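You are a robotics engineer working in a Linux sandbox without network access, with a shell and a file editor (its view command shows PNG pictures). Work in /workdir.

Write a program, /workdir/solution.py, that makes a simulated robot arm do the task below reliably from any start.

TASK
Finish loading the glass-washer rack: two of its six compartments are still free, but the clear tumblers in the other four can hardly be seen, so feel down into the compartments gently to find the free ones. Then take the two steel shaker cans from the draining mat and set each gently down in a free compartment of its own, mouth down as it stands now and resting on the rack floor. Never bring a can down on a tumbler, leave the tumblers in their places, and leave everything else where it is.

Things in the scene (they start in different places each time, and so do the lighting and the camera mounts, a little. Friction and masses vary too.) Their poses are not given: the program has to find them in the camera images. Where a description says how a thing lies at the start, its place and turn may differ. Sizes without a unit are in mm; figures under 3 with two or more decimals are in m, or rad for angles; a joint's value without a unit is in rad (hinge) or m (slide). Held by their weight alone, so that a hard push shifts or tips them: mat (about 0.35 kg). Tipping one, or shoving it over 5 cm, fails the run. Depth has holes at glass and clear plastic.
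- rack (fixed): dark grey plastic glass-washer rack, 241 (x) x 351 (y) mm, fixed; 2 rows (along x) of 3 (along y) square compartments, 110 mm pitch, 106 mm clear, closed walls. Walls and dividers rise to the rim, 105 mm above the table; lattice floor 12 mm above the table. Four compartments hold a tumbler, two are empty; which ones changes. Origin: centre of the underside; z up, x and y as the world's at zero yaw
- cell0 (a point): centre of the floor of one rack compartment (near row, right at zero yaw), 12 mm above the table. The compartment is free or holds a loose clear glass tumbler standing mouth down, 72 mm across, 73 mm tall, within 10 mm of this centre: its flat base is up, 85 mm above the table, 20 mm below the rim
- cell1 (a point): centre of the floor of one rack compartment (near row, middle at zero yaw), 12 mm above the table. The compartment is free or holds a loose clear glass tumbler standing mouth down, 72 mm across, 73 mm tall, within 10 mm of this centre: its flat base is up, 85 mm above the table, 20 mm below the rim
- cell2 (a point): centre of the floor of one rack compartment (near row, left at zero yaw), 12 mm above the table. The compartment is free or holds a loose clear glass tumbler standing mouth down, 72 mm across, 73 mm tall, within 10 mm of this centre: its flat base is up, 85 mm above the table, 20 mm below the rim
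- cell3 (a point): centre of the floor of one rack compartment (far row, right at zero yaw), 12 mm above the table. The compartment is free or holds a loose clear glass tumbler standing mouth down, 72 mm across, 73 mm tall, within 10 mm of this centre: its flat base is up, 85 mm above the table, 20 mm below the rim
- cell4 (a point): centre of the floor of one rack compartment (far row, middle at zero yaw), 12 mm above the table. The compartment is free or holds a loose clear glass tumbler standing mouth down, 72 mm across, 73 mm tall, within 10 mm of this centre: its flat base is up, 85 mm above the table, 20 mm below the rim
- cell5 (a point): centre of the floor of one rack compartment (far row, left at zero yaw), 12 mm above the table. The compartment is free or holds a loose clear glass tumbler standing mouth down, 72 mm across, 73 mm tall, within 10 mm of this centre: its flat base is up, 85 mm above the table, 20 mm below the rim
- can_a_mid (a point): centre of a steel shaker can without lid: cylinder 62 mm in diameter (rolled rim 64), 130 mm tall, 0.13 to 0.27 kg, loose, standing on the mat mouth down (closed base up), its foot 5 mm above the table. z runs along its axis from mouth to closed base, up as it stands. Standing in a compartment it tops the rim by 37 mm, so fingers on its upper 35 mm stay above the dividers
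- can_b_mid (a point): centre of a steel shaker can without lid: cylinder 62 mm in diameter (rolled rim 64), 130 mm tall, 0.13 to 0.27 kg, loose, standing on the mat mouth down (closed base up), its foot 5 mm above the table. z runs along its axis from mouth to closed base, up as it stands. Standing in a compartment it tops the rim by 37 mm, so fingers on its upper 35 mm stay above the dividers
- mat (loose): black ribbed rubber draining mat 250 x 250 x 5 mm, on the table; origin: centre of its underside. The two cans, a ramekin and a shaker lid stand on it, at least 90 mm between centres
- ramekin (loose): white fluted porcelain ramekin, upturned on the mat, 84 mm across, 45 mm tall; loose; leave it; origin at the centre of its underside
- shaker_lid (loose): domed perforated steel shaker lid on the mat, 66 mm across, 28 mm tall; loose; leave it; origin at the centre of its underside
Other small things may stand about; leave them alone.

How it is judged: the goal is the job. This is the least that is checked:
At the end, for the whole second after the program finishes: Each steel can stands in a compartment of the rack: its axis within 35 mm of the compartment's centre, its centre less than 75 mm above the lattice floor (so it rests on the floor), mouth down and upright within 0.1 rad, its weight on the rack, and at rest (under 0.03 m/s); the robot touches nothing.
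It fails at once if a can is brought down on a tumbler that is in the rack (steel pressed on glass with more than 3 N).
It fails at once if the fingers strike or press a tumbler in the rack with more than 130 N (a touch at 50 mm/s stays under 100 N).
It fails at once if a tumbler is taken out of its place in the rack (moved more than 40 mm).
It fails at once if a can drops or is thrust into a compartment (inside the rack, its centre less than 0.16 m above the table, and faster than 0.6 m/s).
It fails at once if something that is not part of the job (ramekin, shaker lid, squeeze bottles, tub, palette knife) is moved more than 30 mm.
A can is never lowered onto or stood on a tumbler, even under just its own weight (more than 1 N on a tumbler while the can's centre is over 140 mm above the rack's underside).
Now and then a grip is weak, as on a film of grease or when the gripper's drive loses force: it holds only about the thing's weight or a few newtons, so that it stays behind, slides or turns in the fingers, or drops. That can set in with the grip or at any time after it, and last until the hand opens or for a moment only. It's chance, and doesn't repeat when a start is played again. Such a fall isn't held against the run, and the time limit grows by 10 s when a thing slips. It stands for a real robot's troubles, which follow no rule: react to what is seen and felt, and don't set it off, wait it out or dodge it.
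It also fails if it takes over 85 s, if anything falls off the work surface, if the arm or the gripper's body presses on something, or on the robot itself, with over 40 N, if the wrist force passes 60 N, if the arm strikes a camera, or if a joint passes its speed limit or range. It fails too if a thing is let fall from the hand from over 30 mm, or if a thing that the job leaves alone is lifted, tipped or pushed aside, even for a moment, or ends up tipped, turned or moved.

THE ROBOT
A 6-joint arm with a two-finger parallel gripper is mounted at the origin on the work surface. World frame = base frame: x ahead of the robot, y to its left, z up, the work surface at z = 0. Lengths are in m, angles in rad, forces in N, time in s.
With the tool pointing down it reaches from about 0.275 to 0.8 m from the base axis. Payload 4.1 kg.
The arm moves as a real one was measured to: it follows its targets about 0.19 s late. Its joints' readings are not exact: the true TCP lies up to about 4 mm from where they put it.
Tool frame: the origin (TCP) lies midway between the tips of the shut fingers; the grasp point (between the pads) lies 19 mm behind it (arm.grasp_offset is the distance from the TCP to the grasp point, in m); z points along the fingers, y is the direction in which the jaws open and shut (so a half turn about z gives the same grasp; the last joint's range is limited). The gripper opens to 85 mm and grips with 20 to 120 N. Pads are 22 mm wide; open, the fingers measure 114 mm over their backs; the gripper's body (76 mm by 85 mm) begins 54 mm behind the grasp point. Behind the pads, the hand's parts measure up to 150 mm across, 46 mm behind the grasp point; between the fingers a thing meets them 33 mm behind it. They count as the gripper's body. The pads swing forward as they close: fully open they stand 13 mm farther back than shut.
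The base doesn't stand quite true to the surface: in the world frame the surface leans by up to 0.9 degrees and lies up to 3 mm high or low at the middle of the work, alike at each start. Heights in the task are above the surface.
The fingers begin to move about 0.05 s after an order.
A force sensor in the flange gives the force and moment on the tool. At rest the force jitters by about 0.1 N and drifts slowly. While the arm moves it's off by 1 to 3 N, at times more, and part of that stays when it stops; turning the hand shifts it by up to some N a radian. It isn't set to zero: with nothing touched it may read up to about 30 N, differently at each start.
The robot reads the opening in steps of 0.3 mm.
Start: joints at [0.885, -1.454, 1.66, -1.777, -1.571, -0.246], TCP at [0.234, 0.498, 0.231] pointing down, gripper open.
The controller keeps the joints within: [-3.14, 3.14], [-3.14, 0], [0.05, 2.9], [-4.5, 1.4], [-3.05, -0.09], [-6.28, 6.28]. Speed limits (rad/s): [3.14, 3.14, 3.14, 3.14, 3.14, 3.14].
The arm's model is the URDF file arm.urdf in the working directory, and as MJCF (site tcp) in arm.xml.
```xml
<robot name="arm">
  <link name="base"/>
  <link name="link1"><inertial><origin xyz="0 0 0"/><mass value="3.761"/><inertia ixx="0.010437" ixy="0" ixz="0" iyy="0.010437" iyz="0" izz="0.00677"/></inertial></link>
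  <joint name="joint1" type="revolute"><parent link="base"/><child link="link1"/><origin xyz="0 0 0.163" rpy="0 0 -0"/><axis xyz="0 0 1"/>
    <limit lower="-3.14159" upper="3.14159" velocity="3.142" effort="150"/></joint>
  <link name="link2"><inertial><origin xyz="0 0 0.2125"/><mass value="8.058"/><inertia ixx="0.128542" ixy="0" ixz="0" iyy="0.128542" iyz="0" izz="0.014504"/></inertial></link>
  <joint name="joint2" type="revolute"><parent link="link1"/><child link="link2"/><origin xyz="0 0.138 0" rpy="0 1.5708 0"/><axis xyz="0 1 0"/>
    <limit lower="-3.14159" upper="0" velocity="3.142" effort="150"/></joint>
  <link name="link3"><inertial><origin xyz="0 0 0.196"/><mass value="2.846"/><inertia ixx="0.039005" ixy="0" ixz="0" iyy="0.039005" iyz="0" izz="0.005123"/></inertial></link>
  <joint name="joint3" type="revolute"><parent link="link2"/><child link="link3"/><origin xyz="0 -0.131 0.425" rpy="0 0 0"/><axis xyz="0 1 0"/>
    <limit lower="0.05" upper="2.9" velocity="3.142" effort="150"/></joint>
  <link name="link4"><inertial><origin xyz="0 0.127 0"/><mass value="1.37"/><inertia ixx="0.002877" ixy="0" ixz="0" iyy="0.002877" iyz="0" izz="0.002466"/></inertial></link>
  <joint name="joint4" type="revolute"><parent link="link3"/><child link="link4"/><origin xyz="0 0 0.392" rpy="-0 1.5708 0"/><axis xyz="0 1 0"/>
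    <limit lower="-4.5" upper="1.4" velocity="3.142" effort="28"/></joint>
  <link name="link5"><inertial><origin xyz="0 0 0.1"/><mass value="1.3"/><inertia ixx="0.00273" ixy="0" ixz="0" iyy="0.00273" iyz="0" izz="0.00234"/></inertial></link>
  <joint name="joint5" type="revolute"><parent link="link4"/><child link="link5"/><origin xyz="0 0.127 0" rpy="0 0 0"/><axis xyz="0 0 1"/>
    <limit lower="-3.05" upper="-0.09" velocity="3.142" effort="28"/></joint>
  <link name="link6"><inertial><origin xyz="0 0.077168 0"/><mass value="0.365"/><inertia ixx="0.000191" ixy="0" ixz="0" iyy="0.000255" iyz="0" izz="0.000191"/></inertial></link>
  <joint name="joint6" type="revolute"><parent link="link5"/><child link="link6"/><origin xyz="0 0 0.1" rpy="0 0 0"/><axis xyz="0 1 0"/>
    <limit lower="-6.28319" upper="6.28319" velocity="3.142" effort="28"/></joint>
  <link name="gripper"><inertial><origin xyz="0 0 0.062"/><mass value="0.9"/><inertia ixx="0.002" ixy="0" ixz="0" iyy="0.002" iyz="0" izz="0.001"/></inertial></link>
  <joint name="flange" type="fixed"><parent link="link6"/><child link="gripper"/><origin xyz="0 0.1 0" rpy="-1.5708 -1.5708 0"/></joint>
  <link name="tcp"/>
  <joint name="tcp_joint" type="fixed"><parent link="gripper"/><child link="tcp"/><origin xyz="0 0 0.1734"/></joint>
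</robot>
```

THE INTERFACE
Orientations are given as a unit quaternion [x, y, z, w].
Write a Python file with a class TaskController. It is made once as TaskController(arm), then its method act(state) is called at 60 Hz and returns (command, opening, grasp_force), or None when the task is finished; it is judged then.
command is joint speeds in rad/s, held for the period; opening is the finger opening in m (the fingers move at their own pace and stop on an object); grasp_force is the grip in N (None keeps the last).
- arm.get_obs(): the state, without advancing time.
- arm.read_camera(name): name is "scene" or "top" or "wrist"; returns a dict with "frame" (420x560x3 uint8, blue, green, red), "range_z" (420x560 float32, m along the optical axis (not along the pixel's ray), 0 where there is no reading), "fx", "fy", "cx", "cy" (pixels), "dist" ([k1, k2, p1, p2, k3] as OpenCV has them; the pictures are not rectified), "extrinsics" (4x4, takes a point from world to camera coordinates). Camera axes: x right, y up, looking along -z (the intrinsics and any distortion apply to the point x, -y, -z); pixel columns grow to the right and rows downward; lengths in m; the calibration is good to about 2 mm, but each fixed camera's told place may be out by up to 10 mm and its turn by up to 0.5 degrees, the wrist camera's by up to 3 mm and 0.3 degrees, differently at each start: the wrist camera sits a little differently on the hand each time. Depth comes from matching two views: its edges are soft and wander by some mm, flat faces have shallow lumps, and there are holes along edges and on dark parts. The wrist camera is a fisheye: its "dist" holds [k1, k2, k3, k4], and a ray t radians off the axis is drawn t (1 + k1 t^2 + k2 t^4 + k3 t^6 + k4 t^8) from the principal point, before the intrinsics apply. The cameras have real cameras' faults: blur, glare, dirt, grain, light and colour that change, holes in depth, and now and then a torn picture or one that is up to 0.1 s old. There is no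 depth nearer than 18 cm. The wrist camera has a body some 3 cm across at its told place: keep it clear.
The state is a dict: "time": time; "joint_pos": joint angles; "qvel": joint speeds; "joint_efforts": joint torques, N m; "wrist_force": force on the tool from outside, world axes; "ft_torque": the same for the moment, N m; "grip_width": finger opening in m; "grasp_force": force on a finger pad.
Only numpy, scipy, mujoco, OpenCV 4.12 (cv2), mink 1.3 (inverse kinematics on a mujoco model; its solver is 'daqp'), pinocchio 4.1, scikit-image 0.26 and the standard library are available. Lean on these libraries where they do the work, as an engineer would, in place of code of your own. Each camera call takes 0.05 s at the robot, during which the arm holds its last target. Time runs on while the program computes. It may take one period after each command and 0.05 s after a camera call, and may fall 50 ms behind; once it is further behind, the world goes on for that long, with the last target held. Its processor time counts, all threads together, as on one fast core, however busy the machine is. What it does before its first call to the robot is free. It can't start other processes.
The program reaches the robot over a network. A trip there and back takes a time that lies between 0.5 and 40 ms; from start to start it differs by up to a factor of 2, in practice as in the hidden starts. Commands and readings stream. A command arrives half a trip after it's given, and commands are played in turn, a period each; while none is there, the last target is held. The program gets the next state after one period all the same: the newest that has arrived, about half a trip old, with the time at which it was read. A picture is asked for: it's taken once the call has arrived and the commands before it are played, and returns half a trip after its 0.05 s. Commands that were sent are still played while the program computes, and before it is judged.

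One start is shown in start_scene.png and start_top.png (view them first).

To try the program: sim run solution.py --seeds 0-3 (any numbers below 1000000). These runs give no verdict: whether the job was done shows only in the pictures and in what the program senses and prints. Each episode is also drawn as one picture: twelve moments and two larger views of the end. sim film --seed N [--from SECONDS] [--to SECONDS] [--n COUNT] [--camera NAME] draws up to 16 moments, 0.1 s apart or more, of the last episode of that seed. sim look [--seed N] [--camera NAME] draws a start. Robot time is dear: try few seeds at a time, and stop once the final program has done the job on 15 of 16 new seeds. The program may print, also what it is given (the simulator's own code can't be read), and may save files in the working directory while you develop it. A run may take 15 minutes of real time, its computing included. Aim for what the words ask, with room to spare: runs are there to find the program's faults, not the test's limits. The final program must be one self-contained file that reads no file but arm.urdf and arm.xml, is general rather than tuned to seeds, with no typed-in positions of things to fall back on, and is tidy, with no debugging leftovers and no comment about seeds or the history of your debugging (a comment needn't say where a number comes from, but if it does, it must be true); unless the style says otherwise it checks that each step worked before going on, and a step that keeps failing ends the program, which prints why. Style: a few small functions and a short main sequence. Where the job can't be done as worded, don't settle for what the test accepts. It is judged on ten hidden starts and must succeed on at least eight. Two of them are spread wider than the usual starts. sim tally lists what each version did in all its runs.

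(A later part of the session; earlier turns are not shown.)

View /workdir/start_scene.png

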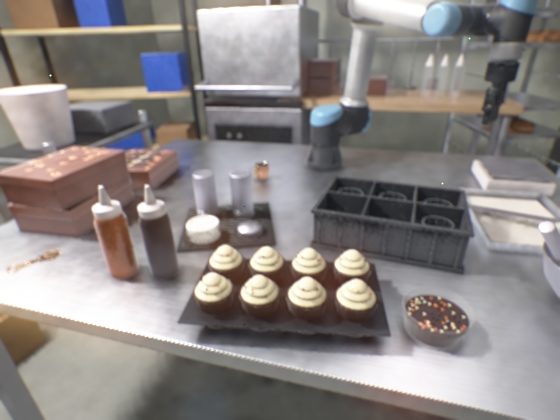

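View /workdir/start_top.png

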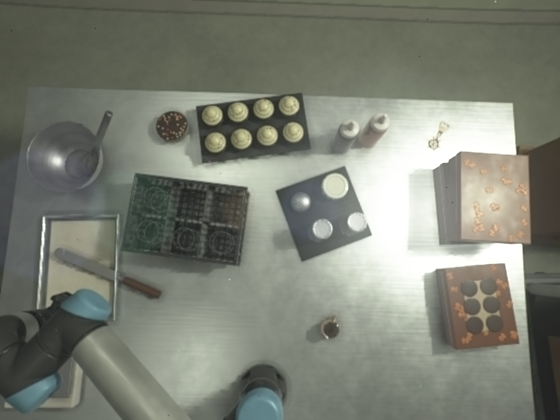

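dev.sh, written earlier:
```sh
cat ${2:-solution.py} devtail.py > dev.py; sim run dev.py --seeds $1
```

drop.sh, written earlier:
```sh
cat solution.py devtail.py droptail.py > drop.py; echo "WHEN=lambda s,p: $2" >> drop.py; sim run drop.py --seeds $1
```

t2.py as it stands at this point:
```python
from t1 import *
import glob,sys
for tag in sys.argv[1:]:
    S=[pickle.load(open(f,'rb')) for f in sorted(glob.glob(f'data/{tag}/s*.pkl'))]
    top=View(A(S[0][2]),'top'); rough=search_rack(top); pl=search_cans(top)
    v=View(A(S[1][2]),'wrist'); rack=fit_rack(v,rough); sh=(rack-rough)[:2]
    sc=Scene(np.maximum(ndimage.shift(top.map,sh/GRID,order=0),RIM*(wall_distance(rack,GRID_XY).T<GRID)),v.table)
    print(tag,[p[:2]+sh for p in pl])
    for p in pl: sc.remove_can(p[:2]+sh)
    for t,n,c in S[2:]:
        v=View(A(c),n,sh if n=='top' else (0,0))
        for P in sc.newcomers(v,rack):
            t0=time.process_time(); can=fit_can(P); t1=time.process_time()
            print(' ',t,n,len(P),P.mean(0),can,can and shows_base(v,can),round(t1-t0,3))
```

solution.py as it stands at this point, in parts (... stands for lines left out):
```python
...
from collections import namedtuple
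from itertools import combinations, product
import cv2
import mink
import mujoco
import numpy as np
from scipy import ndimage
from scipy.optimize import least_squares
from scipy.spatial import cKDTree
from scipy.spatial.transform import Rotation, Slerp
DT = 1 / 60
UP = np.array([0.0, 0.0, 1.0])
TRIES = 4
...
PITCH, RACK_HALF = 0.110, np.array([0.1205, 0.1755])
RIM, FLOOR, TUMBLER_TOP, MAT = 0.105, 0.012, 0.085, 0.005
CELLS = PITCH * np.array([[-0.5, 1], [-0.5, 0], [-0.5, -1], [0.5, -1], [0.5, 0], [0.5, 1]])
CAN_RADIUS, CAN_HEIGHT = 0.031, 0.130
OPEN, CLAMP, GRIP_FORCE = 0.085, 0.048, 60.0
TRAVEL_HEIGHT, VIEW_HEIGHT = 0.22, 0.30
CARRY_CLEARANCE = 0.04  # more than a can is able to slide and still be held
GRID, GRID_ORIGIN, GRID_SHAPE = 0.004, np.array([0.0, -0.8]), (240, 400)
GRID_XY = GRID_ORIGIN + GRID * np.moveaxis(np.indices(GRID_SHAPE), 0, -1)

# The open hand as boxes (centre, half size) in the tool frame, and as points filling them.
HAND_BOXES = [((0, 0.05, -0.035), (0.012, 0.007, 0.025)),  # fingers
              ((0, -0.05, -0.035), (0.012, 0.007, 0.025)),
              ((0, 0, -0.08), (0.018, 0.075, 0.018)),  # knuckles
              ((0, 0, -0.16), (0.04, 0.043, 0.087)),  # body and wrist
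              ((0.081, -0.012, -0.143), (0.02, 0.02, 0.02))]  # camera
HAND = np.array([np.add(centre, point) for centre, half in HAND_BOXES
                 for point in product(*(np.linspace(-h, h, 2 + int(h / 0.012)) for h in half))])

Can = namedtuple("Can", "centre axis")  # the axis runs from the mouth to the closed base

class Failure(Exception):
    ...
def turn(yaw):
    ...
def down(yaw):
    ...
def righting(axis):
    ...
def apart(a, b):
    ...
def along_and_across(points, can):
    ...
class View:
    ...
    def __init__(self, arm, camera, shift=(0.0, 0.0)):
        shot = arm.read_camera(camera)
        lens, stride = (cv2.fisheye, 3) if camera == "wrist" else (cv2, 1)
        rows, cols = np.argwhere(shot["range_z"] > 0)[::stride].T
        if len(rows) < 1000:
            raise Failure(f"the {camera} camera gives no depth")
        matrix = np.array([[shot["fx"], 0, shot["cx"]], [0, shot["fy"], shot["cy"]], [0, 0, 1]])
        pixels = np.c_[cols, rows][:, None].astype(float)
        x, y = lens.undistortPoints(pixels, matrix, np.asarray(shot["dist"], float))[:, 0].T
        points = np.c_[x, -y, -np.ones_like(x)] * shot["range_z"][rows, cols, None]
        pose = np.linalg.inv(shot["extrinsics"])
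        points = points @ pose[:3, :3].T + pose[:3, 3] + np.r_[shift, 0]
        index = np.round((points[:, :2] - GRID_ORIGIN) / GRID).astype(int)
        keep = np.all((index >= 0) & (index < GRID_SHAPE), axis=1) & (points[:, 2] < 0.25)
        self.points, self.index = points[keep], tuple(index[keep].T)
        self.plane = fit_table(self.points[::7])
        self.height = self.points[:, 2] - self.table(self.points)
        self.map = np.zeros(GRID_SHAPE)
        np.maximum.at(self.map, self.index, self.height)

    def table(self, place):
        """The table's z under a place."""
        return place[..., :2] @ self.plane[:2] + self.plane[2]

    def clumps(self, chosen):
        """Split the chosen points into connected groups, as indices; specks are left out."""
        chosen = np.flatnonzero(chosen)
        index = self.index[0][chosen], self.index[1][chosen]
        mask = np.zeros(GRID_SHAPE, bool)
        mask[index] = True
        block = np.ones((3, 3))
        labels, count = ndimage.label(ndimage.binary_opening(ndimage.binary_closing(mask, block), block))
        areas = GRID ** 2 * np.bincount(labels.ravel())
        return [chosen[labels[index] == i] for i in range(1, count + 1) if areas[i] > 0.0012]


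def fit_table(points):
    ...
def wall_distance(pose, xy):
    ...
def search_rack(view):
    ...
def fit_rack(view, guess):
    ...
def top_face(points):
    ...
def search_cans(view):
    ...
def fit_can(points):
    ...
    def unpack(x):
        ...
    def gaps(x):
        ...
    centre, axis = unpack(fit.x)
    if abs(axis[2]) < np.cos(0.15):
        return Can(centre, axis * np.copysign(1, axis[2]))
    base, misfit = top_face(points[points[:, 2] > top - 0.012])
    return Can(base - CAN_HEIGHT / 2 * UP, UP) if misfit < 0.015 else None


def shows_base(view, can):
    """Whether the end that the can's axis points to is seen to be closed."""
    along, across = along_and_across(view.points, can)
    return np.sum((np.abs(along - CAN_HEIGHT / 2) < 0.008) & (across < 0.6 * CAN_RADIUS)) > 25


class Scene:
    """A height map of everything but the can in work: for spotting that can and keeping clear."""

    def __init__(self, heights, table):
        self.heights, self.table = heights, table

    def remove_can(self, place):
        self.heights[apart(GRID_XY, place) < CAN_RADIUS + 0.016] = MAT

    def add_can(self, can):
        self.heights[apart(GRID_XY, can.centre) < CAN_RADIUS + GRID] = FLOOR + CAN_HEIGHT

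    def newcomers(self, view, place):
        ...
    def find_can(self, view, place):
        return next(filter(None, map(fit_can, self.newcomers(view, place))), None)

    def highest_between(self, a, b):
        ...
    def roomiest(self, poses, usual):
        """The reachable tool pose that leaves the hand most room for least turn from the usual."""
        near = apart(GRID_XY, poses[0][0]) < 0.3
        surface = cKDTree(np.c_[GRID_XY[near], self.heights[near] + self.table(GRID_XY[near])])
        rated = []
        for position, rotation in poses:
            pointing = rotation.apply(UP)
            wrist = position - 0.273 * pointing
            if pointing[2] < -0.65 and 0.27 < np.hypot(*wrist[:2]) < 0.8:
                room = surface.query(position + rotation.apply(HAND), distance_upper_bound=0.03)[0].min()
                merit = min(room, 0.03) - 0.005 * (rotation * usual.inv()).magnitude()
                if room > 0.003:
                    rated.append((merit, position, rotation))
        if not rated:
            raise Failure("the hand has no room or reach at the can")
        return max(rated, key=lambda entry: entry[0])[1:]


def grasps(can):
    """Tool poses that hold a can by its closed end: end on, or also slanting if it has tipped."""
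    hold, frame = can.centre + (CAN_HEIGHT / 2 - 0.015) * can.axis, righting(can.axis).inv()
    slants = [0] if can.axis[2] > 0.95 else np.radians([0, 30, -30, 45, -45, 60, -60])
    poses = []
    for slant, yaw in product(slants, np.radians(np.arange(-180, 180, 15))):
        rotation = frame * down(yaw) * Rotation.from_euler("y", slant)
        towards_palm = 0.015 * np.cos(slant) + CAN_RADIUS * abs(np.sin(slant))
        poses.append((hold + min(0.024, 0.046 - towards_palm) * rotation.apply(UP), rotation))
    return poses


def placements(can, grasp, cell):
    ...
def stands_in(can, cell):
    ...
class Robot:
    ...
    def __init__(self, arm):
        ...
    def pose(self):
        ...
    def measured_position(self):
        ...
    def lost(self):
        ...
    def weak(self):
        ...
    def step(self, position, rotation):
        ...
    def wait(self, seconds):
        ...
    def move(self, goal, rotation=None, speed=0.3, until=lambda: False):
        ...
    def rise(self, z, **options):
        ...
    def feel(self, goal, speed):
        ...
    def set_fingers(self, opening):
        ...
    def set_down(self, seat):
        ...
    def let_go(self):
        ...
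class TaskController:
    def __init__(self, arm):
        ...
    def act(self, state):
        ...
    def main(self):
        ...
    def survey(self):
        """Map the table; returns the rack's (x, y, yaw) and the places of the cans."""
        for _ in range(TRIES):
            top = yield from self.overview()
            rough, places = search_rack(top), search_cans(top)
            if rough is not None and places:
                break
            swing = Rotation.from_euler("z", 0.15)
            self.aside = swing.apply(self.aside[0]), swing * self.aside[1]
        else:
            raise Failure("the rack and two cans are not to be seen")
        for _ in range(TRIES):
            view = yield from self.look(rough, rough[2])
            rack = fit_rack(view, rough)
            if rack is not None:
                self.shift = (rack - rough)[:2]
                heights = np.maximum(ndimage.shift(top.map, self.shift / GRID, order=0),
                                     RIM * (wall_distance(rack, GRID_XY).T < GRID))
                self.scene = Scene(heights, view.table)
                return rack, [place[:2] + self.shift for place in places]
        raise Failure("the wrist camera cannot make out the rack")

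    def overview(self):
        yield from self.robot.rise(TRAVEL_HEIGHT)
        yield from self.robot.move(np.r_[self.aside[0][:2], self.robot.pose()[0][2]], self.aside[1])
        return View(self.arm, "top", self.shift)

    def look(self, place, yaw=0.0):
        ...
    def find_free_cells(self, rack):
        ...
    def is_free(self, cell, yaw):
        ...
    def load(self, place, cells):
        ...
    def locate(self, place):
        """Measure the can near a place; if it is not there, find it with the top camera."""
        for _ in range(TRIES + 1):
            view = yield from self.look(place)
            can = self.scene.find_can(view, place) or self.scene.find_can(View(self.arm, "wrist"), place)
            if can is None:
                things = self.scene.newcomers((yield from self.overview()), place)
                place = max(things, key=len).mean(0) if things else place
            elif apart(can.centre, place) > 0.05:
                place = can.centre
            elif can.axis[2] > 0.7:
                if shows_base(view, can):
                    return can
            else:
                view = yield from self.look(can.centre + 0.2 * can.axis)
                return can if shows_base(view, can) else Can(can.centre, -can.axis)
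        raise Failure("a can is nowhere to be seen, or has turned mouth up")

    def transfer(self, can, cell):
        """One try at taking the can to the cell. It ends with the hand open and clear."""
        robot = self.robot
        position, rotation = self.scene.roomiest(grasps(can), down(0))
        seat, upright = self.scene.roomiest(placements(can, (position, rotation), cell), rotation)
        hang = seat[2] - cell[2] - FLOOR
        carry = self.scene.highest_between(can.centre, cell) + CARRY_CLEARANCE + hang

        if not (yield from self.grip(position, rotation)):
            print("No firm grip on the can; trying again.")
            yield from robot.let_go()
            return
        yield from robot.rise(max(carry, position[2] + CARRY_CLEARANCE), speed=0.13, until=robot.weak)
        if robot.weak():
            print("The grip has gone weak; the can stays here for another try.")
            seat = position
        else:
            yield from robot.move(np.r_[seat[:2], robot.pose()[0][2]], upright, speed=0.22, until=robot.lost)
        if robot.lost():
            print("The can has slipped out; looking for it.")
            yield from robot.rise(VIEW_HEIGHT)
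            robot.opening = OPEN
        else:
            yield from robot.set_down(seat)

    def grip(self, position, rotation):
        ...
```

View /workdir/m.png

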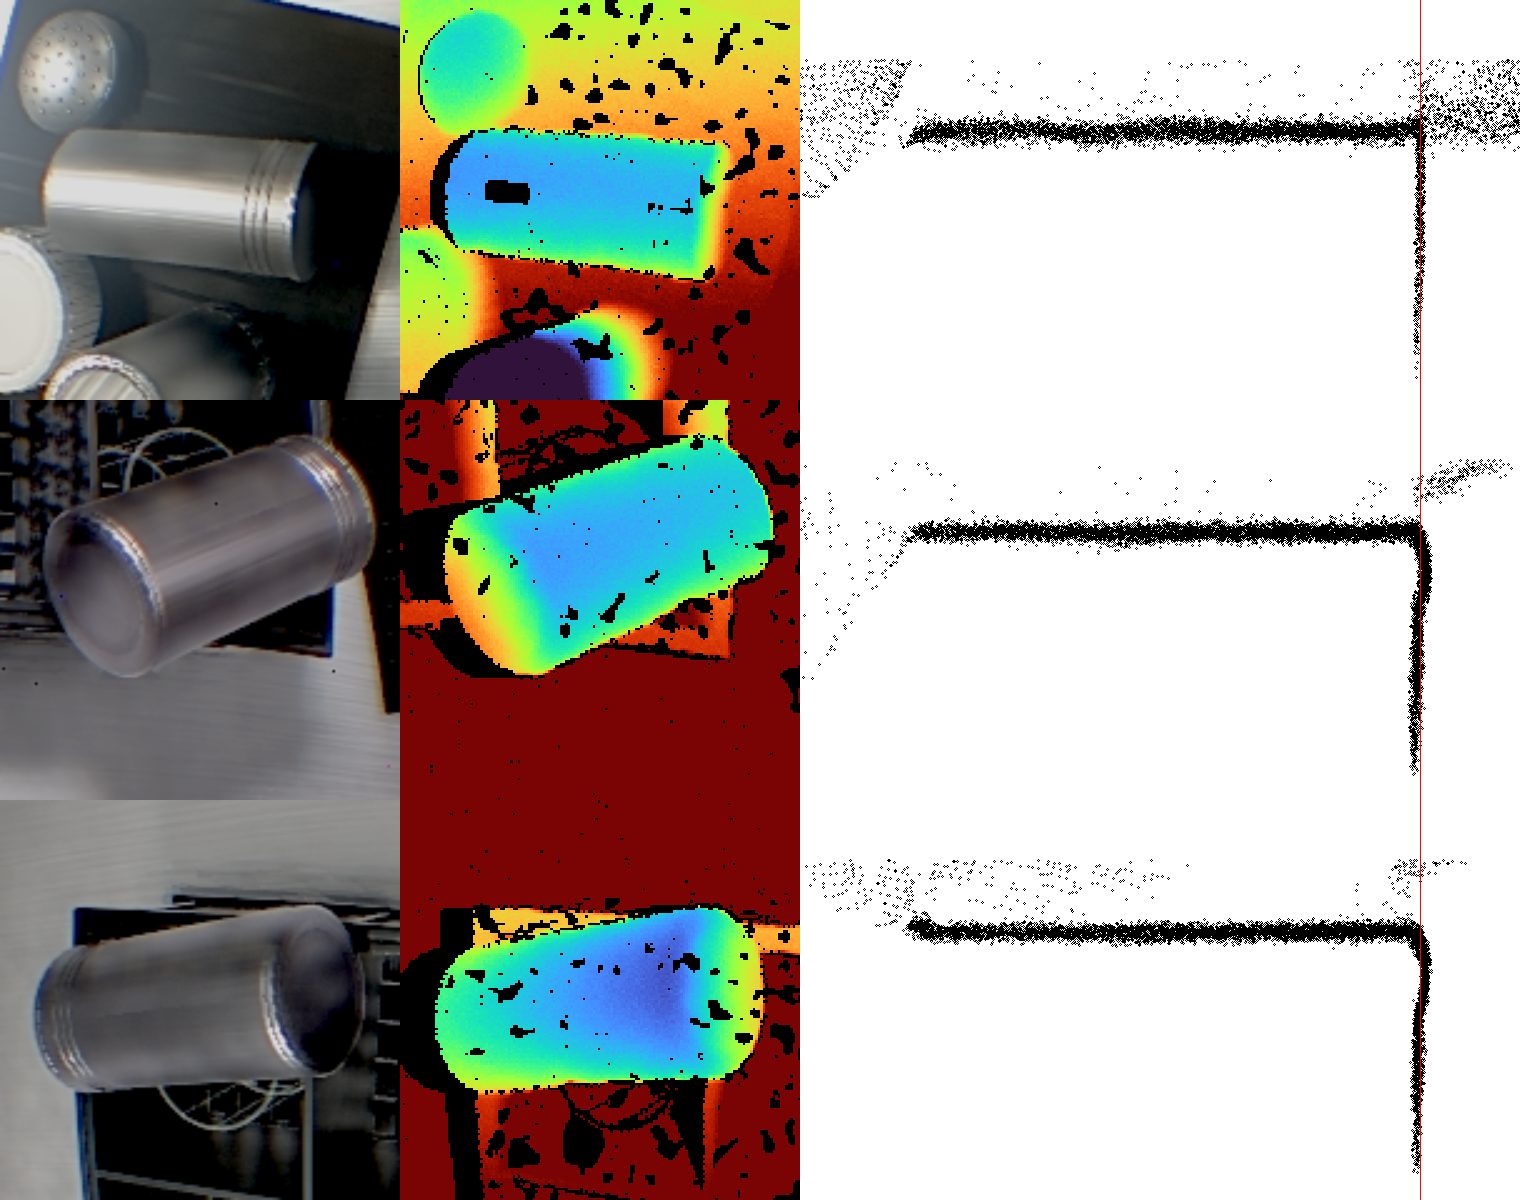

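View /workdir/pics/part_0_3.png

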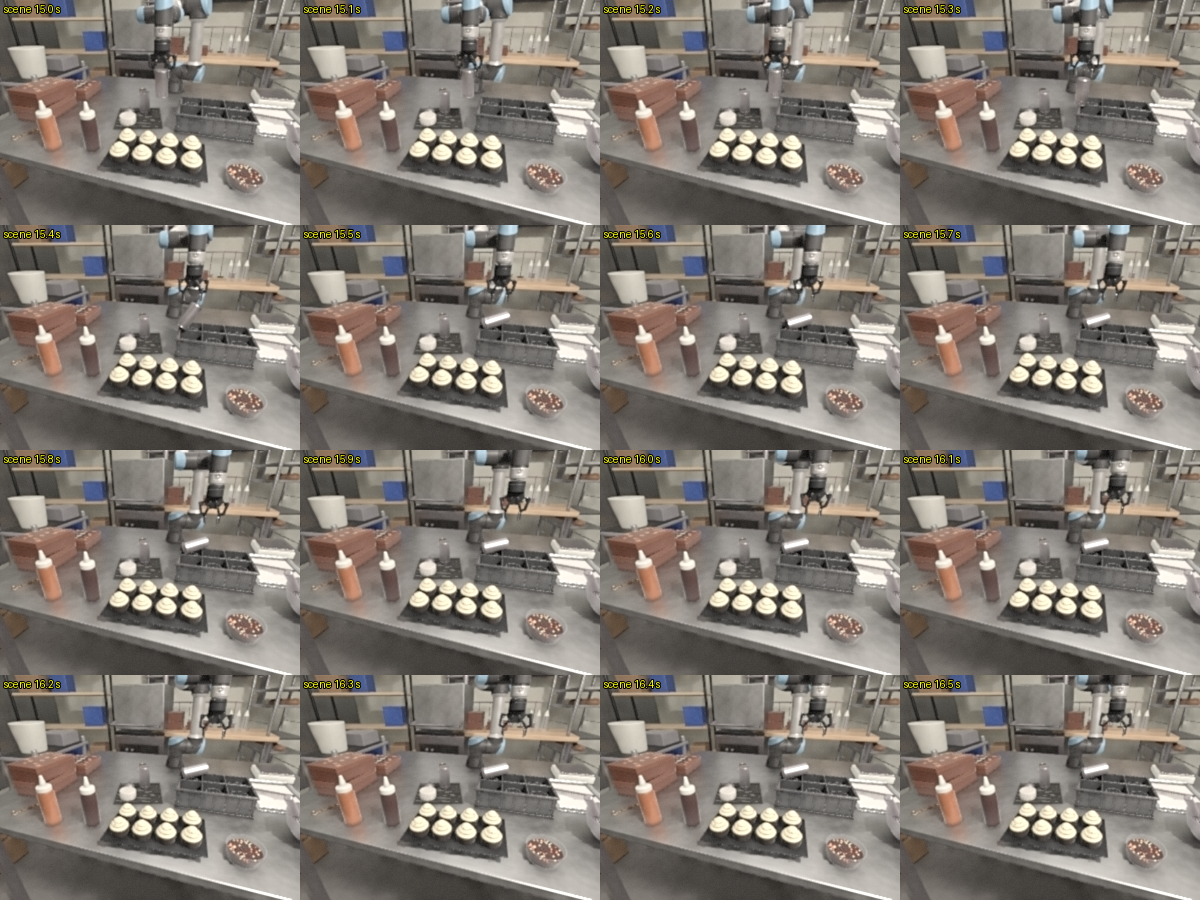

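```bash
cd /workdir; cat > ed.py <<'E'
import re
s=open('solution.py').read()
def rep(a,b):
    global s
    assert s.count(a)==1,a
    s=s.replace(a,b)
def between(a,b,new):
    global s
    i=s.index(a); j=s.index(b,i); s=s[:i]+new+s[j:]
def save(): open('solution.py','w').write(s)
E
python - <<'E'
from ed import *
between('def shows_base','class Scene','''def base_first(view, can):
    """Point a fallen can's axis at its base: the grooves in the picture mark the mouth."""
    frame, along = righting(can.axis).inv(), np.arange(0.036, 0.058, 0.0005)
    angles = np.radians(np.arange(0, 360, 3))
    normals = frame.apply(np.c_[np.cos(angles), np.sin(angles), np.zeros_like(angles)])
    arc = can.centre + CAN_RADIUS * normals[normals[:, 2] > 0.75 * normals[:, 2].max()]

    def ripple(axis):
        profile = np.log1p(view.brightness(arc + along[:, None, None] * axis)).mean(axis=1)
        return np.std((profile - ndimage.gaussian_filter1d(profile, 3))[4:-4])

    return Can(can.centre, min((can.axis, -can.axis), key=ripple))


''')
rep('''        lens, stride = (cv2.fisheye, 3) if camera == "wrist" else (cv2, 1)
''','''        self.lens, stride = (cv2.fisheye, 3) if camera == "wrist" else (cv2, 1)
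        self.matrix = np.array([[shot["fx"], 0, shot["cx"]], [0, shot["fy"], shot["cy"]], [0, 0, 1]])
        self.frame, self.extrinsics, self.dist = shot["frame"], shot["extrinsics"], np.asarray(shot["dist"], float)
''')
between('''        matrix = np.array([[shot''','        pixels =','')
rep('lens.undistortPoints(pixels, matrix, np.asarray(shot["dist"], float))','self.lens.undistortPoints(pixels, self.matrix, self.dist)')
rep('inv(shot["extrinsics"])','inv(self.extrinsics)')
rep('''    def clumps(''','''    def brightness(self, points):
        """The picture's grey values at world points."""
        local = (points.reshape(-1, 1, 3) @ self.extrinsics[:3, :3].T + self.extrinsics[:3, 3]) * [1, -1, -1]
        cols, rows = self.lens.projectPoints(local, np.zeros(3), np.zeros(3), self.matrix, self.dist)[0][:, 0].T
        return ndimage.map_coordinates(self.frame.mean(axis=2), [rows, cols], order=1).reshape(points.shape[:-1])

    def clumps(''')
between('''    def __init__(self, heights, table):''','    def remove_can','''    def __init__(self, heights, rack, table):
        inside = np.all(np.abs((GRID_XY - rack[:2]) @ turn(rack[2])) < RACK_HALF, axis=-1)
        walls = wall_distance(rack, GRID_XY.reshape(-1, 2)).reshape(GRID_SHAPE) < GRID
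        self.heights = np.max([heights, TUMBLER_TOP * inside, RIM * walls], axis=0)  # depth misses glass
        self.table = table

''')
rep('''        return next(filter(None, map(fit_can, self.newcomers(view, place))), None)''','''        near = [points for points in self.newcomers(view, place) if apart(points.mean(0), place) < 0.2]
        return next(filter(None, map(fit_can, near)), None)''')
rep('pointing[2] < -0.65','pointing[2] < -0.5')
rep('[0, 30, -30, 45, -45, 60, -60]','[0, 25, -25, 45, -45]')
rep('((0, 0, -0.16), (0.04, 0.043, 0.087))','((0, 0, -0.2), (0.04, 0.043, 0.127))')
rep('self.robot.move(np.r_[self.aside[0][:2], self.robot.pose()[0][2]], self.aside[1])','self.robot.move(*self.aside)')
between('                heights = np.maximum(ndimage','                return rack','''                self.scene = Scene(ndimage.shift(top.map, self.shift / GRID, order=0), rack, view.table)
''')
between('            elif apart(can.centre, place) > 0.05','    def transfer','''            elif apart(can.centre, place) > (0.05 if can.axis[2] > 0.7 else 0.004):
                place = can.centre  # seen from the side, or perhaps still rolling
            else:
                return can if can.axis[2] > 0.7 else base_first(view, can)
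        raise Failure("a can is nowhere to be seen at rest")

''')
save()
E
python - <<'E'
s=open('/workdir/t2.py').read()
s=s.replace("Scene(np.maximum(ndimage.shift(top.map,sh/GRID,order=0),RIM*(wall_distance(rack,GRID_XY).T<GRID)),v.table)","Scene(ndimage.shift(top.map,sh/GRID,order=0),rack,v.table)")
s=s.replace("can and shows_base(v,can)","can and can.axis[2]<.7 and (base_first(v,can).axis, np.array(R[-2:]))")
s=s.replace("import glob,sys","import glob,sys\nR=[];_s=np.std\nnp.std=lambda x:(R.append(_s(x)),R[-1])[1]")
open('/workdir/t2.py','w').write(s)
E
python t2.py d1r471362 d1r290858 d1r239723 | grep -v False
```

```text
d1r471362 [array([0.4414, 0.248 ]), array([0.5402, 0.2306])]
  11.7583 wrist 1343 [0.5269 0.2345 0.0538] Can(centre=array([0.5257, 0.2519, 0.032 ]), axis=array([-0.1689, -0.9856,  0.0087])) (array([-0.1689, -0.9856,  0.0087]), array([0.0521, 0.1691])) 0.03
  11.7583 wrist 1171 [0.4467 0.2323 0.0963] None None 0.037
  13.3417 wrist 2020 [0.528  0.2504 0.06  ] Can(centre=array([0.5253, 0.2491, 0.0347]), axis=array([-0.1588, -0.9872,  0.0114])) (array([ 0.1588,  0.9872, -0.0114]), array([0.2183, 0.0045])) 0.024
  14.6333 wrist 1767 [0.5259 0.239  0.0558] Can(centre=array([0.5257, 0.2509, 0.0325]), axis=array([-0.1592, -0.9872,  0.0089])) (array([ 0.1592,  0.9872, -0.0089]), array([0.0998, 0.0007])) 0.035
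d1r290858 [array([ 0.4594, -0.1003]), array([ 0.558 , -0.0265])]
  16.7833 wrist 3188 [0.4298 0.1754 0.1538] Can(centre=array([0.4222, 0.1721, 0.1293]), axis=array([-0.4047,  0.8916,  0.2031])) (array([-0.4047,  0.8916,  0.2031]), array([0.0048, 0.0325])) 0.038
  16.7833 wrist 94 [0.194  0.665  0.0243] Can(centre=array([0.1694, 0.6427, 0.009 ]), axis=array([-0.0821,  0.9961,  0.0323])) (array([-0.0821,  0.9961,  0.0323]), array([0.0015, 0.0023])) 0.04
  17.7833 wrist 3629 [0.4265 0.171  0.1541] Can(centre=array([0.4222, 0.172 , 0.1289]), axis=array([-0.4001,  0.8938,  0.2025])) (array([-0.4001,  0.8938,  0.2025]), array([0.0037, 0.0681])) 0.026
  17.7833 wrist 1206 [ 0.4555 -0.0823  0.0985] None None 0.035
  17.7833 wrist 168 [0.198  0.5705 0.0238] Can(centre=array([0.1709, 0.5677, 0.0117]), axis=array([ 0.0378, -0.9991,  0.0177])) (array([-0.0378,  0.9991, -0.0177]), array([0.0496, 0.0013])) 0.045
  17.7833 wrist 344 [0.1472 0.6147 0.0477] Can(centre=array([0.1246, 0.6361, 0.033 ]), axis=array([ 0.0095, -0.9991,  0.0413])) (array([ 0.0095, -0.9991,  0.0413]), array([0.0009, 0.0025])) 0.034
  19.0667 wrist 2566 [0.4176 0.1893 0.1537] Can(centre=array([0.4226, 0.1714, 0.13  ]), axis=array([-0.4046,  0.8922,  0.2007])) (array([-0.4046,  0.8922,  0.2007]), array([0.0019, 0.0559])) 0.025
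  19.0667 wrist 358 [0.1984 0.6027 0.0252] Can(centre=array([0.1731, 0.5947, 0.0094]), axis=array([-0.039 , -0.99  ,  0.1358])) (array([ 0.039 ,  0.99  , -0.1358]), array([0.0375, 0.0019])) 0.046
  19.0667 wrist 1038 [0.1405 0.6815 0.0519] Can(centre=array([0.1265, 0.6766, 0.0336]), axis=array([-0.0114,  0.9999,  0.0113])) (array([ 0.0114, -0.9999, -0.0113]), array([0.0014, 0.0008])) 0.03
d1r239723 [array([0.4219, 0.3186]), array([0.4747, 0.228 ])]
  13.6833 wrist 3232 [ 0.578  -0.226   0.1462] Can(centre=array([ 0.5794, -0.2242,  0.1204]), axis=array([ 0.0817, -0.9706,  0.2264])) (array([ 0.0817, -0.9706,  0.2264]), array([0.0054, 0.1664])) 0.026
  14.6417 wrist 3249 [ 0.5819 -0.2217  0.1467] Can(centre=array([ 0.5796, -0.2241,  0.121 ]), axis=array([ 0.0791, -0.9718,  0.222 ])) (array([ 0.0791, -0.9718,  0.222 ]), array([0.0108, 0.2234])) 0.031
  15.925 wrist 2442 [ 0.5838 -0.2406  0.1451] Can(centre=array([ 0.5798, -0.2239,  0.121 ]), axis=array([ 0.0827, -0.9718,  0.2207])) (array([ 0.0827, -0.9718,  0.2207]), array([0.0037, 0.0625])) 0.029
```

```bash
cd /workdir; sh drop.sh 2-4 "_near_rim(s,p,.07)"
```

```text
seed 2: ran (17.05 s, 0.28 s of it while the program computed)
  peaks (forces smoothed over 0.04 s; joint_speed as a share of its limit): {'wrist_N': 5.43, 'joint_speed': 0.43}
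  printed:
    data/r471362
      3.1 survey (array([ 0.5735, -0.106 , -0.129 ]), [array([0.4414, 0.2478]), array([0.5401, 0.2305])])  
      4.7 locate Can(centre=array([0.5398, 0.2319, 0.0671]), axis=array([0., 0., 1.]))  
    DROP 10.075 [0.5335 0.1455 0.2372]
    The can has slipped out; looking for it.
     15.7 locate Can(centre=array([0.5351, 0.2694, 0.0345]), axis=array([ 0.0835,  0.9964, -0.0116]))  
    Stopped: the hand has no room or reach at the can.
seed 3: ran (28.35 s, 0.42 s of it while the program computed)
  peaks (forces smoothed over 0.04 s; joint_speed as a share of its limit): {'wrist_N': 6.98, 'joint_speed': 0.66}
  printed:
    data/r290858
      2.1 survey (array([0.5033, 0.2723, 0.0194]), [array([ 0.4594, -0.1003]), array([ 0.558 , -0.0265])])  
      3.6 locate Can(centre=array([ 0.5557, -0.0269,  0.0677]), axis=array([0., 0., 1.]))  
    DROP 8.9333 [0.5277 0.0531 0.2397]
    The can has slipped out; looking for it.
     11.6 locate Can(centre=array([0.4207, 0.1711, 0.1287]), axis=array([-0.3401,  0.9175,  0.2064]))  
     23.4 feel True 2.2 0.008
     27.0 locate Can(centre=array([0.4515, 0.2694, 0.0771]), axis=array([0., 0., 1.]))  
    Stopped: test over, first can loaded.
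seed 4: ran (31.8 s, 0.36 s of it while the program computed)
  peaks (forces smoothed over 0.04 s; joint_speed as a share of its limit): {'wrist_N': 5.48, 'joint_speed': 0.62}
  printed:
    data/r239723
      3.6 survey (array([ 0.4807, -0.3118, -0.1285]), [array([0.4219, 0.3186]), array([0.4747, 0.228 ])])  
      5.9 locate Can(centre=array([0.4714, 0.2281, 0.0665]), axis=array([0., 0., 1.]))  
    DROP 11.9667 [ 0.5084 -0.074   0.2338]
    The can has slipped out; looking for it.
     14.6 locate Can(centre=array([ 0.5795, -0.2243,  0.1209]), axis=array([ 0.0663, -0.9718,  0.2263]))  
     25.3 feel True 13.2 0.008
     30.4 locate Can(centre=array([ 0.536 , -0.3173,  0.0706]), axis=array([0., 0., 1.]))  
    Stopped: test over, first can loaded.
seed 2 drawn, picture: /workdir/pics/film_17_2.png
seed 3 drawn, picture: /workdir/pics/film_17_3.png
seed 4 drawn, picture: /workdir/pics/film_17_4.png
3 run
```

View /workdir/pics/film_17_4.png

View /workdir/pics/film_17_2.png

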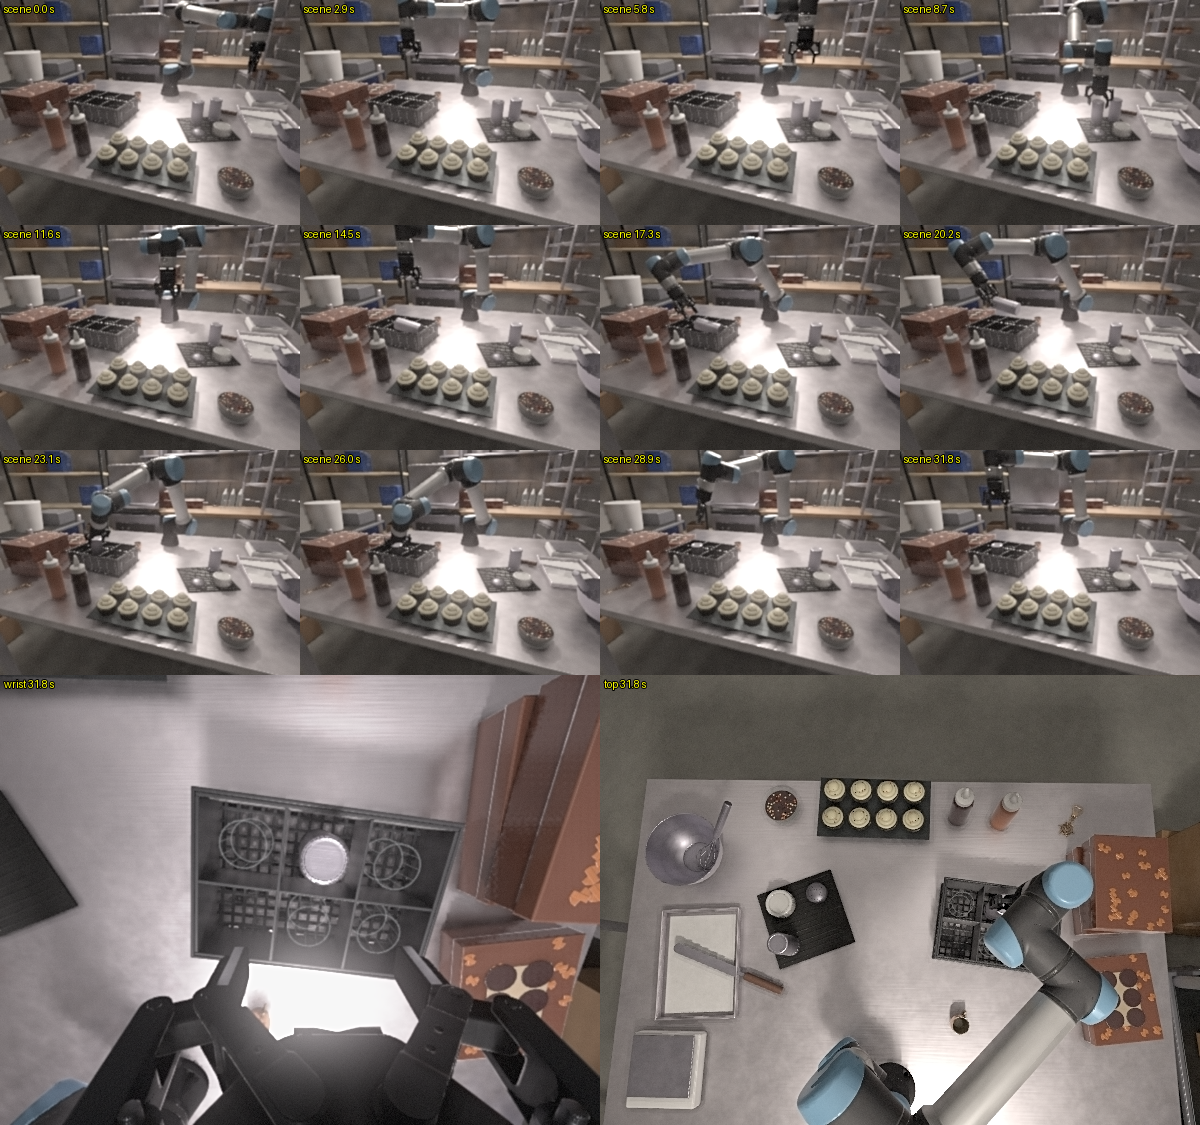

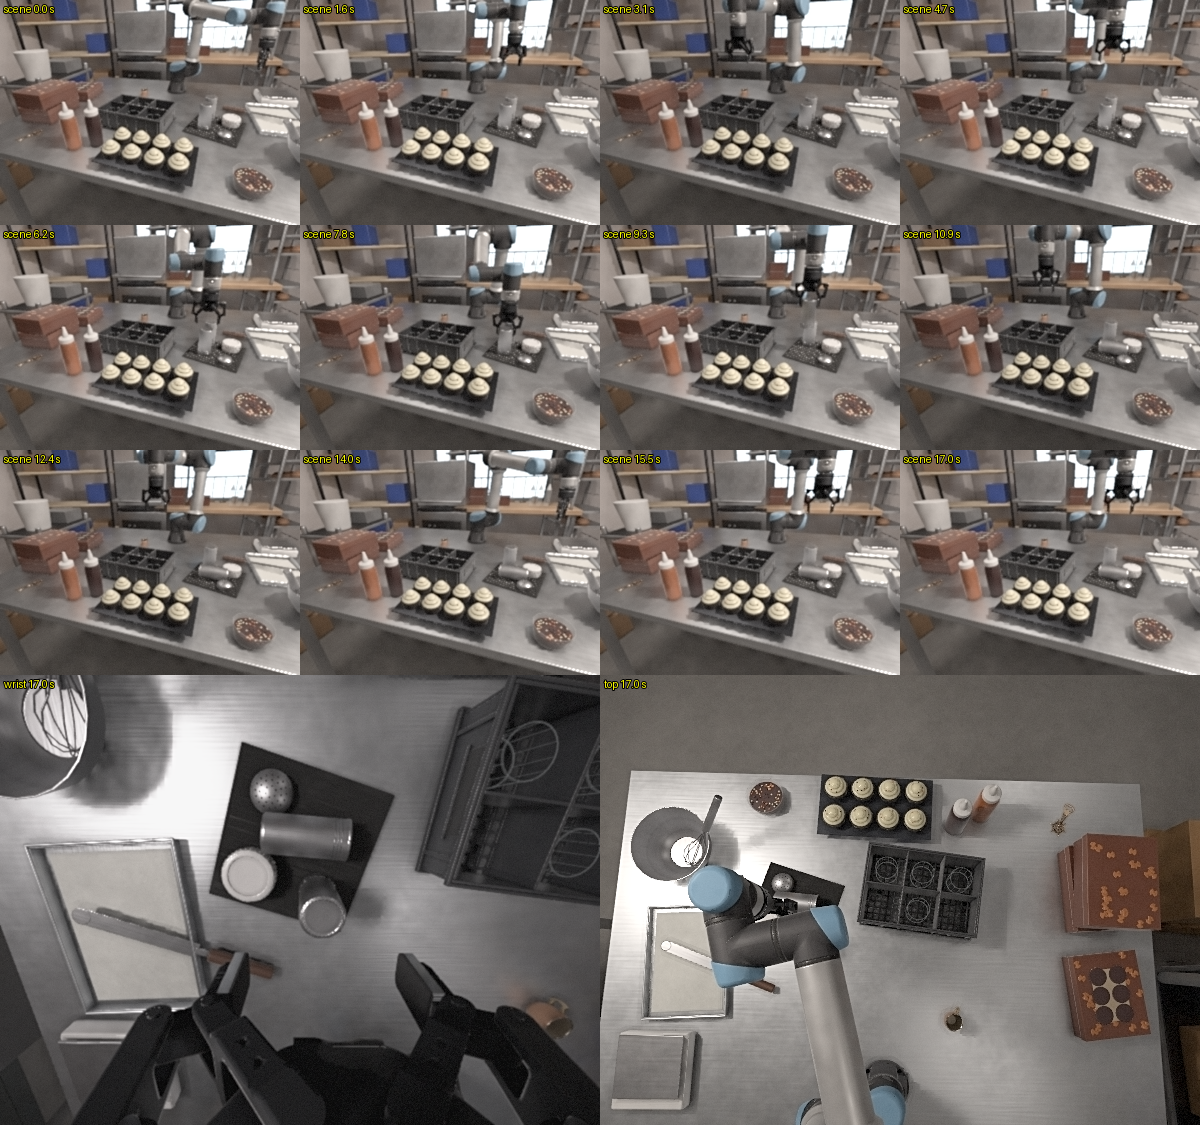

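```bash
cd /workdir; cat >> devtail.py <<'E'
_sd=Robot.set_down
_ri=Robot.__init__
def _i(s,arm): _ri(s,arm); s.arm=arm
def _s(s,seat):
    s.arm.read_camera('scene'); s.arm.read_camera('wrist')
    yield from _sd(s,seat)
Robot.__init__=_i; Robot.set_down=_s
E
cat > slips.py <<'E'
import numpy as np,sys,re
from scipy import ndimage
txt=open(sys.argv[1]).read()
for seed,tag in re.findall(r'seed (\d+): .*?(data/r\d+)',txt,re.S):
    L=np.load(tag+'/log.npy'); w=(abs(L[:,15]-.048)<1e-9)&(L[:,14]<50)
    lab,n=ndimage.label(w)
    for i in range(1,n+1):
        S=L[lab==i]; print(seed,tag,'weak %.2f-%.2f'%(S[0,0],S[-1,0]),'z %.3f'%S[0,6],'gf',np.median(S[:,14]).round(1),'w',S[[0,-1],13].round(4))
E
sh dev.sh 100-107 > o1.txt; grep -v -e drawn -e survey -e find_free o1.txt; python slips.py o1.txt
```

```text
seed 100: ran (63.1 s, 0.38 s of it while the program computed)
  peaks (forces smoothed over 0.04 s; joint_speed as a share of its limit): {'wrist_N': 11.69, 'joint_speed': 0.43}
  printed:
    data/r474801
     24.8 locate Can(centre=array([0.5836, 0.199 , 0.0686]), axis=array([0., 0., 1.]))  
    No firm grip on the can; trying again.
     31.1 locate Can(centre=array([0.5834, 0.1976, 0.0686]), axis=array([0., 0., 1.]))  
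     42.1 feel True 5.9 0.008
     45.0 locate Can(centre=array([ 0.6311, -0.2561,  0.0731]), axis=array([0., 0., 1.]))  
     47.1 locate Can(centre=array([0.4677, 0.1877, 0.0697]), axis=array([0., 0., 1.]))  
     57.7 feel True 6.6 0.008
     60.6 locate Can(centre=array([ 0.6471, -0.1475,  0.0735]), axis=array([0., 0., 1.]))  
     61.8 locate Can(centre=array([ 0.6312, -0.2566,  0.0731]), axis=array([0., 0., 1.]))  
    Done: both cans stand in the rack.
seed 101: ran (47.12 s, 0.29 s of it while the program computed)
  peaks (forces smoothed over 0.04 s; joint_speed as a share of its limit): {'wrist_N': 9.75, 'joint_speed': 0.36}
  printed:
    data/r220225
     14.9 locate Can(centre=array([ 0.632 , -0.2073,  0.0659]), axis=array([0., 0., 1.]))  
     25.8 feel True 5.6 0.008
     28.7 locate Can(centre=array([0.5181, 0.1759, 0.0757]), axis=array([0., 0., 1.]))  
     30.9 locate Can(centre=array([ 0.5024, -0.305 ,  0.0667]), axis=array([0., 0., 1.]))  
     41.8 feel True 4.6 0.008
     44.7 locate Can(centre=array([0.5208, 0.0658, 0.0752]), axis=array([0., 0., 1.]))  
     45.8 locate Can(centre=array([0.5181, 0.1758, 0.0758]), axis=array([0., 0., 1.]))  
    Done: both cans stand in the rack.
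seed 102: ran (54.04 s, 0.29 s of it while the program computed)
  peaks (forces smoothed over 0.04 s; joint_speed as a share of its limit): {'wrist_N': 5.84, 'joint_speed': 0.43}
  printed:
    data/r282003
     13.6 locate Can(centre=array([0.5569, 0.1881, 0.0639]), axis=array([0., 0., 1.]))  
     24.2 feel True 6.1 0.008
     27.1 locate Can(centre=array([ 0.4851, -0.1744,  0.0699]), axis=array([0., 0., 1.]))  
     29.3 locate Can(centre=array([0.5397, 0.3178, 0.0647]), axis=array([0., 0., 1.]))  
    The grip has gone weak; the can stays here for another try.
     35.1 feel True 7.0 0.008
     38.1 locate Can(centre=array([0.5402, 0.3163, 0.0647]), axis=array([0., 0., 1.]))  
     48.6 feel True 6.9 0.008
     51.6 locate Can(centre=array([ 0.492 , -0.0652,  0.0703]), axis=array([0., 0., 1.]))  
     52.7 locate Can(centre=array([ 0.485 , -0.1744,  0.07  ]), axis=array([0., 0., 1.]))  
    Done: both cans stand in the rack.
seed 103: ran (46.33 s, 0.27 s of it while the program computed)
  peaks (forces smoothed over 0.04 s; joint_speed as a share of its limit): {'wrist_N': 11.45, 'joint_speed': 0.36}
  printed:
    data/r176087
     14.6 locate Can(centre=array([ 0.5651, -0.0941,  0.0663]), axis=array([0., 0., 1.]))  
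     25.1 feel True 5.1 0.008
     28.0 locate Can(centre=array([0.5158, 0.2106, 0.0752]), axis=array([0., 0., 1.]))  
     30.1 locate Can(centre=array([ 0.5153, -0.2607,  0.066 ]), axis=array([0., 0., 1.]))  
     41.0 feel True 4.5 0.008
     43.9 locate Can(centre=array([0.5272, 0.1015, 0.0745]), axis=array([0., 0., 1.]))  
     45.0 locate Can(centre=array([0.5161, 0.2109, 0.0751]), axis=array([0., 0., 1.]))  
    Done: both cans stand in the rack.
seed 104: ran (52.26 s, 0.38 s of it while the program computed)
  peaks (forces smoothed over 0.04 s; joint_speed as a share of its limit): {'wrist_N': 12.26, 'joint_speed': 0.46}
  printed:
    data/r418841
     19.6 locate Can(centre=array([0.5018, 0.108 , 0.0686]), axis=array([0., 0., 1.]))  
     30.8 feel True 5.4 0.008
     33.7 locate Can(centre=array([ 0.5739, -0.3599,  0.073 ]), axis=array([0., 0., 1.]))  
     36.2 locate Can(centre=array([0.3997, 0.2082, 0.0702]), axis=array([0., 0., 1.]))  
     46.6 feel True 6.6 0.008
     49.5 locate Can(centre=array([ 0.4902, -0.1283,  0.0746]), axis=array([0., 0., 1.]))  
     50.9 locate Can(centre=array([ 0.5741, -0.3595,  0.0729]), axis=array([0., 0., 1.]))  
    Done: both cans stand in the rack.
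seed 105: ran (52.44 s, 0.27 s of it while the program computed)
  peaks (forces smoothed over 0.04 s; joint_speed as a share of its limit): {'wrist_N': 15.35, 'joint_speed': 0.49}
  printed:
    data/r94787
     19.2 locate Can(centre=array([0.5227, 0.077 , 0.0681]), axis=array([0., 0., 1.]))  
     30.2 feel True 5.9 0.008
     33.2 locate Can(centre=array([ 0.5358, -0.3643,  0.073 ]), axis=array([0., 0., 1.]))  
     35.5 locate Can(centre=array([0.3852, 0.1752, 0.0699]), axis=array([0., 0., 1.]))  
     47.1 feel True 4.9 0.008
     50.0 locate Can(centre=array([ 0.4256, -0.3671,  0.0741]), axis=array([0., 0., 1.]))  
     51.1 locate Can(centre=array([ 0.536 , -0.3643,  0.073 ]), axis=array([0., 0., 1.]))  
    Done: both cans stand in the rack.
seed 106: ran (50.75 s, 0.32 s of it while the program computed)
  peaks (forces smoothed over 0.04 s; joint_speed as a share of its limit): {'wrist_N': 14.09, 'joint_speed': 0.46}
  printed:
    data/r122343
     17.6 locate Can(centre=array([ 0.5262, -0.0902,  0.0668]), axis=array([0., 0., 1.]))  
     28.8 feel True 4.7 0.008
     32.0 locate Can(centre=array([0.4859, 0.3518, 0.0763]), axis=array([0., 0., 1.]))  
     34.4 locate Can(centre=array([ 0.5894, -0.1713,  0.0658]), axis=array([0., 0., 1.]))  
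     45.1 feel True 2.9 0.008
     48.0 locate Can(centre=array([0.5913, 0.1298, 0.0741]), axis=array([0., 0., 1.]))  
     49.4 locate Can(centre=array([0.4861, 0.3518, 0.0763]), axis=array([0., 0., 1.]))  
    Done: both cans stand in the rack.
seed 107: ran (56.71 s, 0.37 s of it while the program computed)
  peaks (forces smoothed over 0.04 s; joint_speed as a share of its limit): {'wrist_N': 14.34, 'joint_speed': 0.54}
  printed:
    data/r522456
     24.2 locate Can(centre=array([0.5147, 0.0587, 0.0673]), axis=array([0., 0., 1.]))  
     35.2 feel True 5.1 0.008
     38.1 locate Can(centre=array([ 0.4   , -0.3321,  0.0737]), axis=array([0., 0., 1.]))  
     40.4 locate Can(centre=array([0.6145, 0.1587, 0.0668]), axis=array([0., 0., 1.]))  
     51.2 feel True 5.6 0.008
     54.2 locate Can(centre=array([ 0.5028, -0.2153,  0.0731]), axis=array([0., 0., 1.]))  
     55.4 locate Can(centre=array([ 0.4005, -0.332 ,  0.0737]), axis=array([0., 0., 1.]))  
    Done: both cans stand in the rack.
8 run
100 data/r474801 weak 28.18-28.27 z 0.095 gf 8.9 w [0.0612 0.0618]
102 data/r282003 weak 33.01-35.29 z 0.092 gf 21.5 w [0.0612 0.0615]
105 data/r94787 weak 38.90-47.27 z 0.096 gf 40.3 w [0.0612 0.0612]
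```

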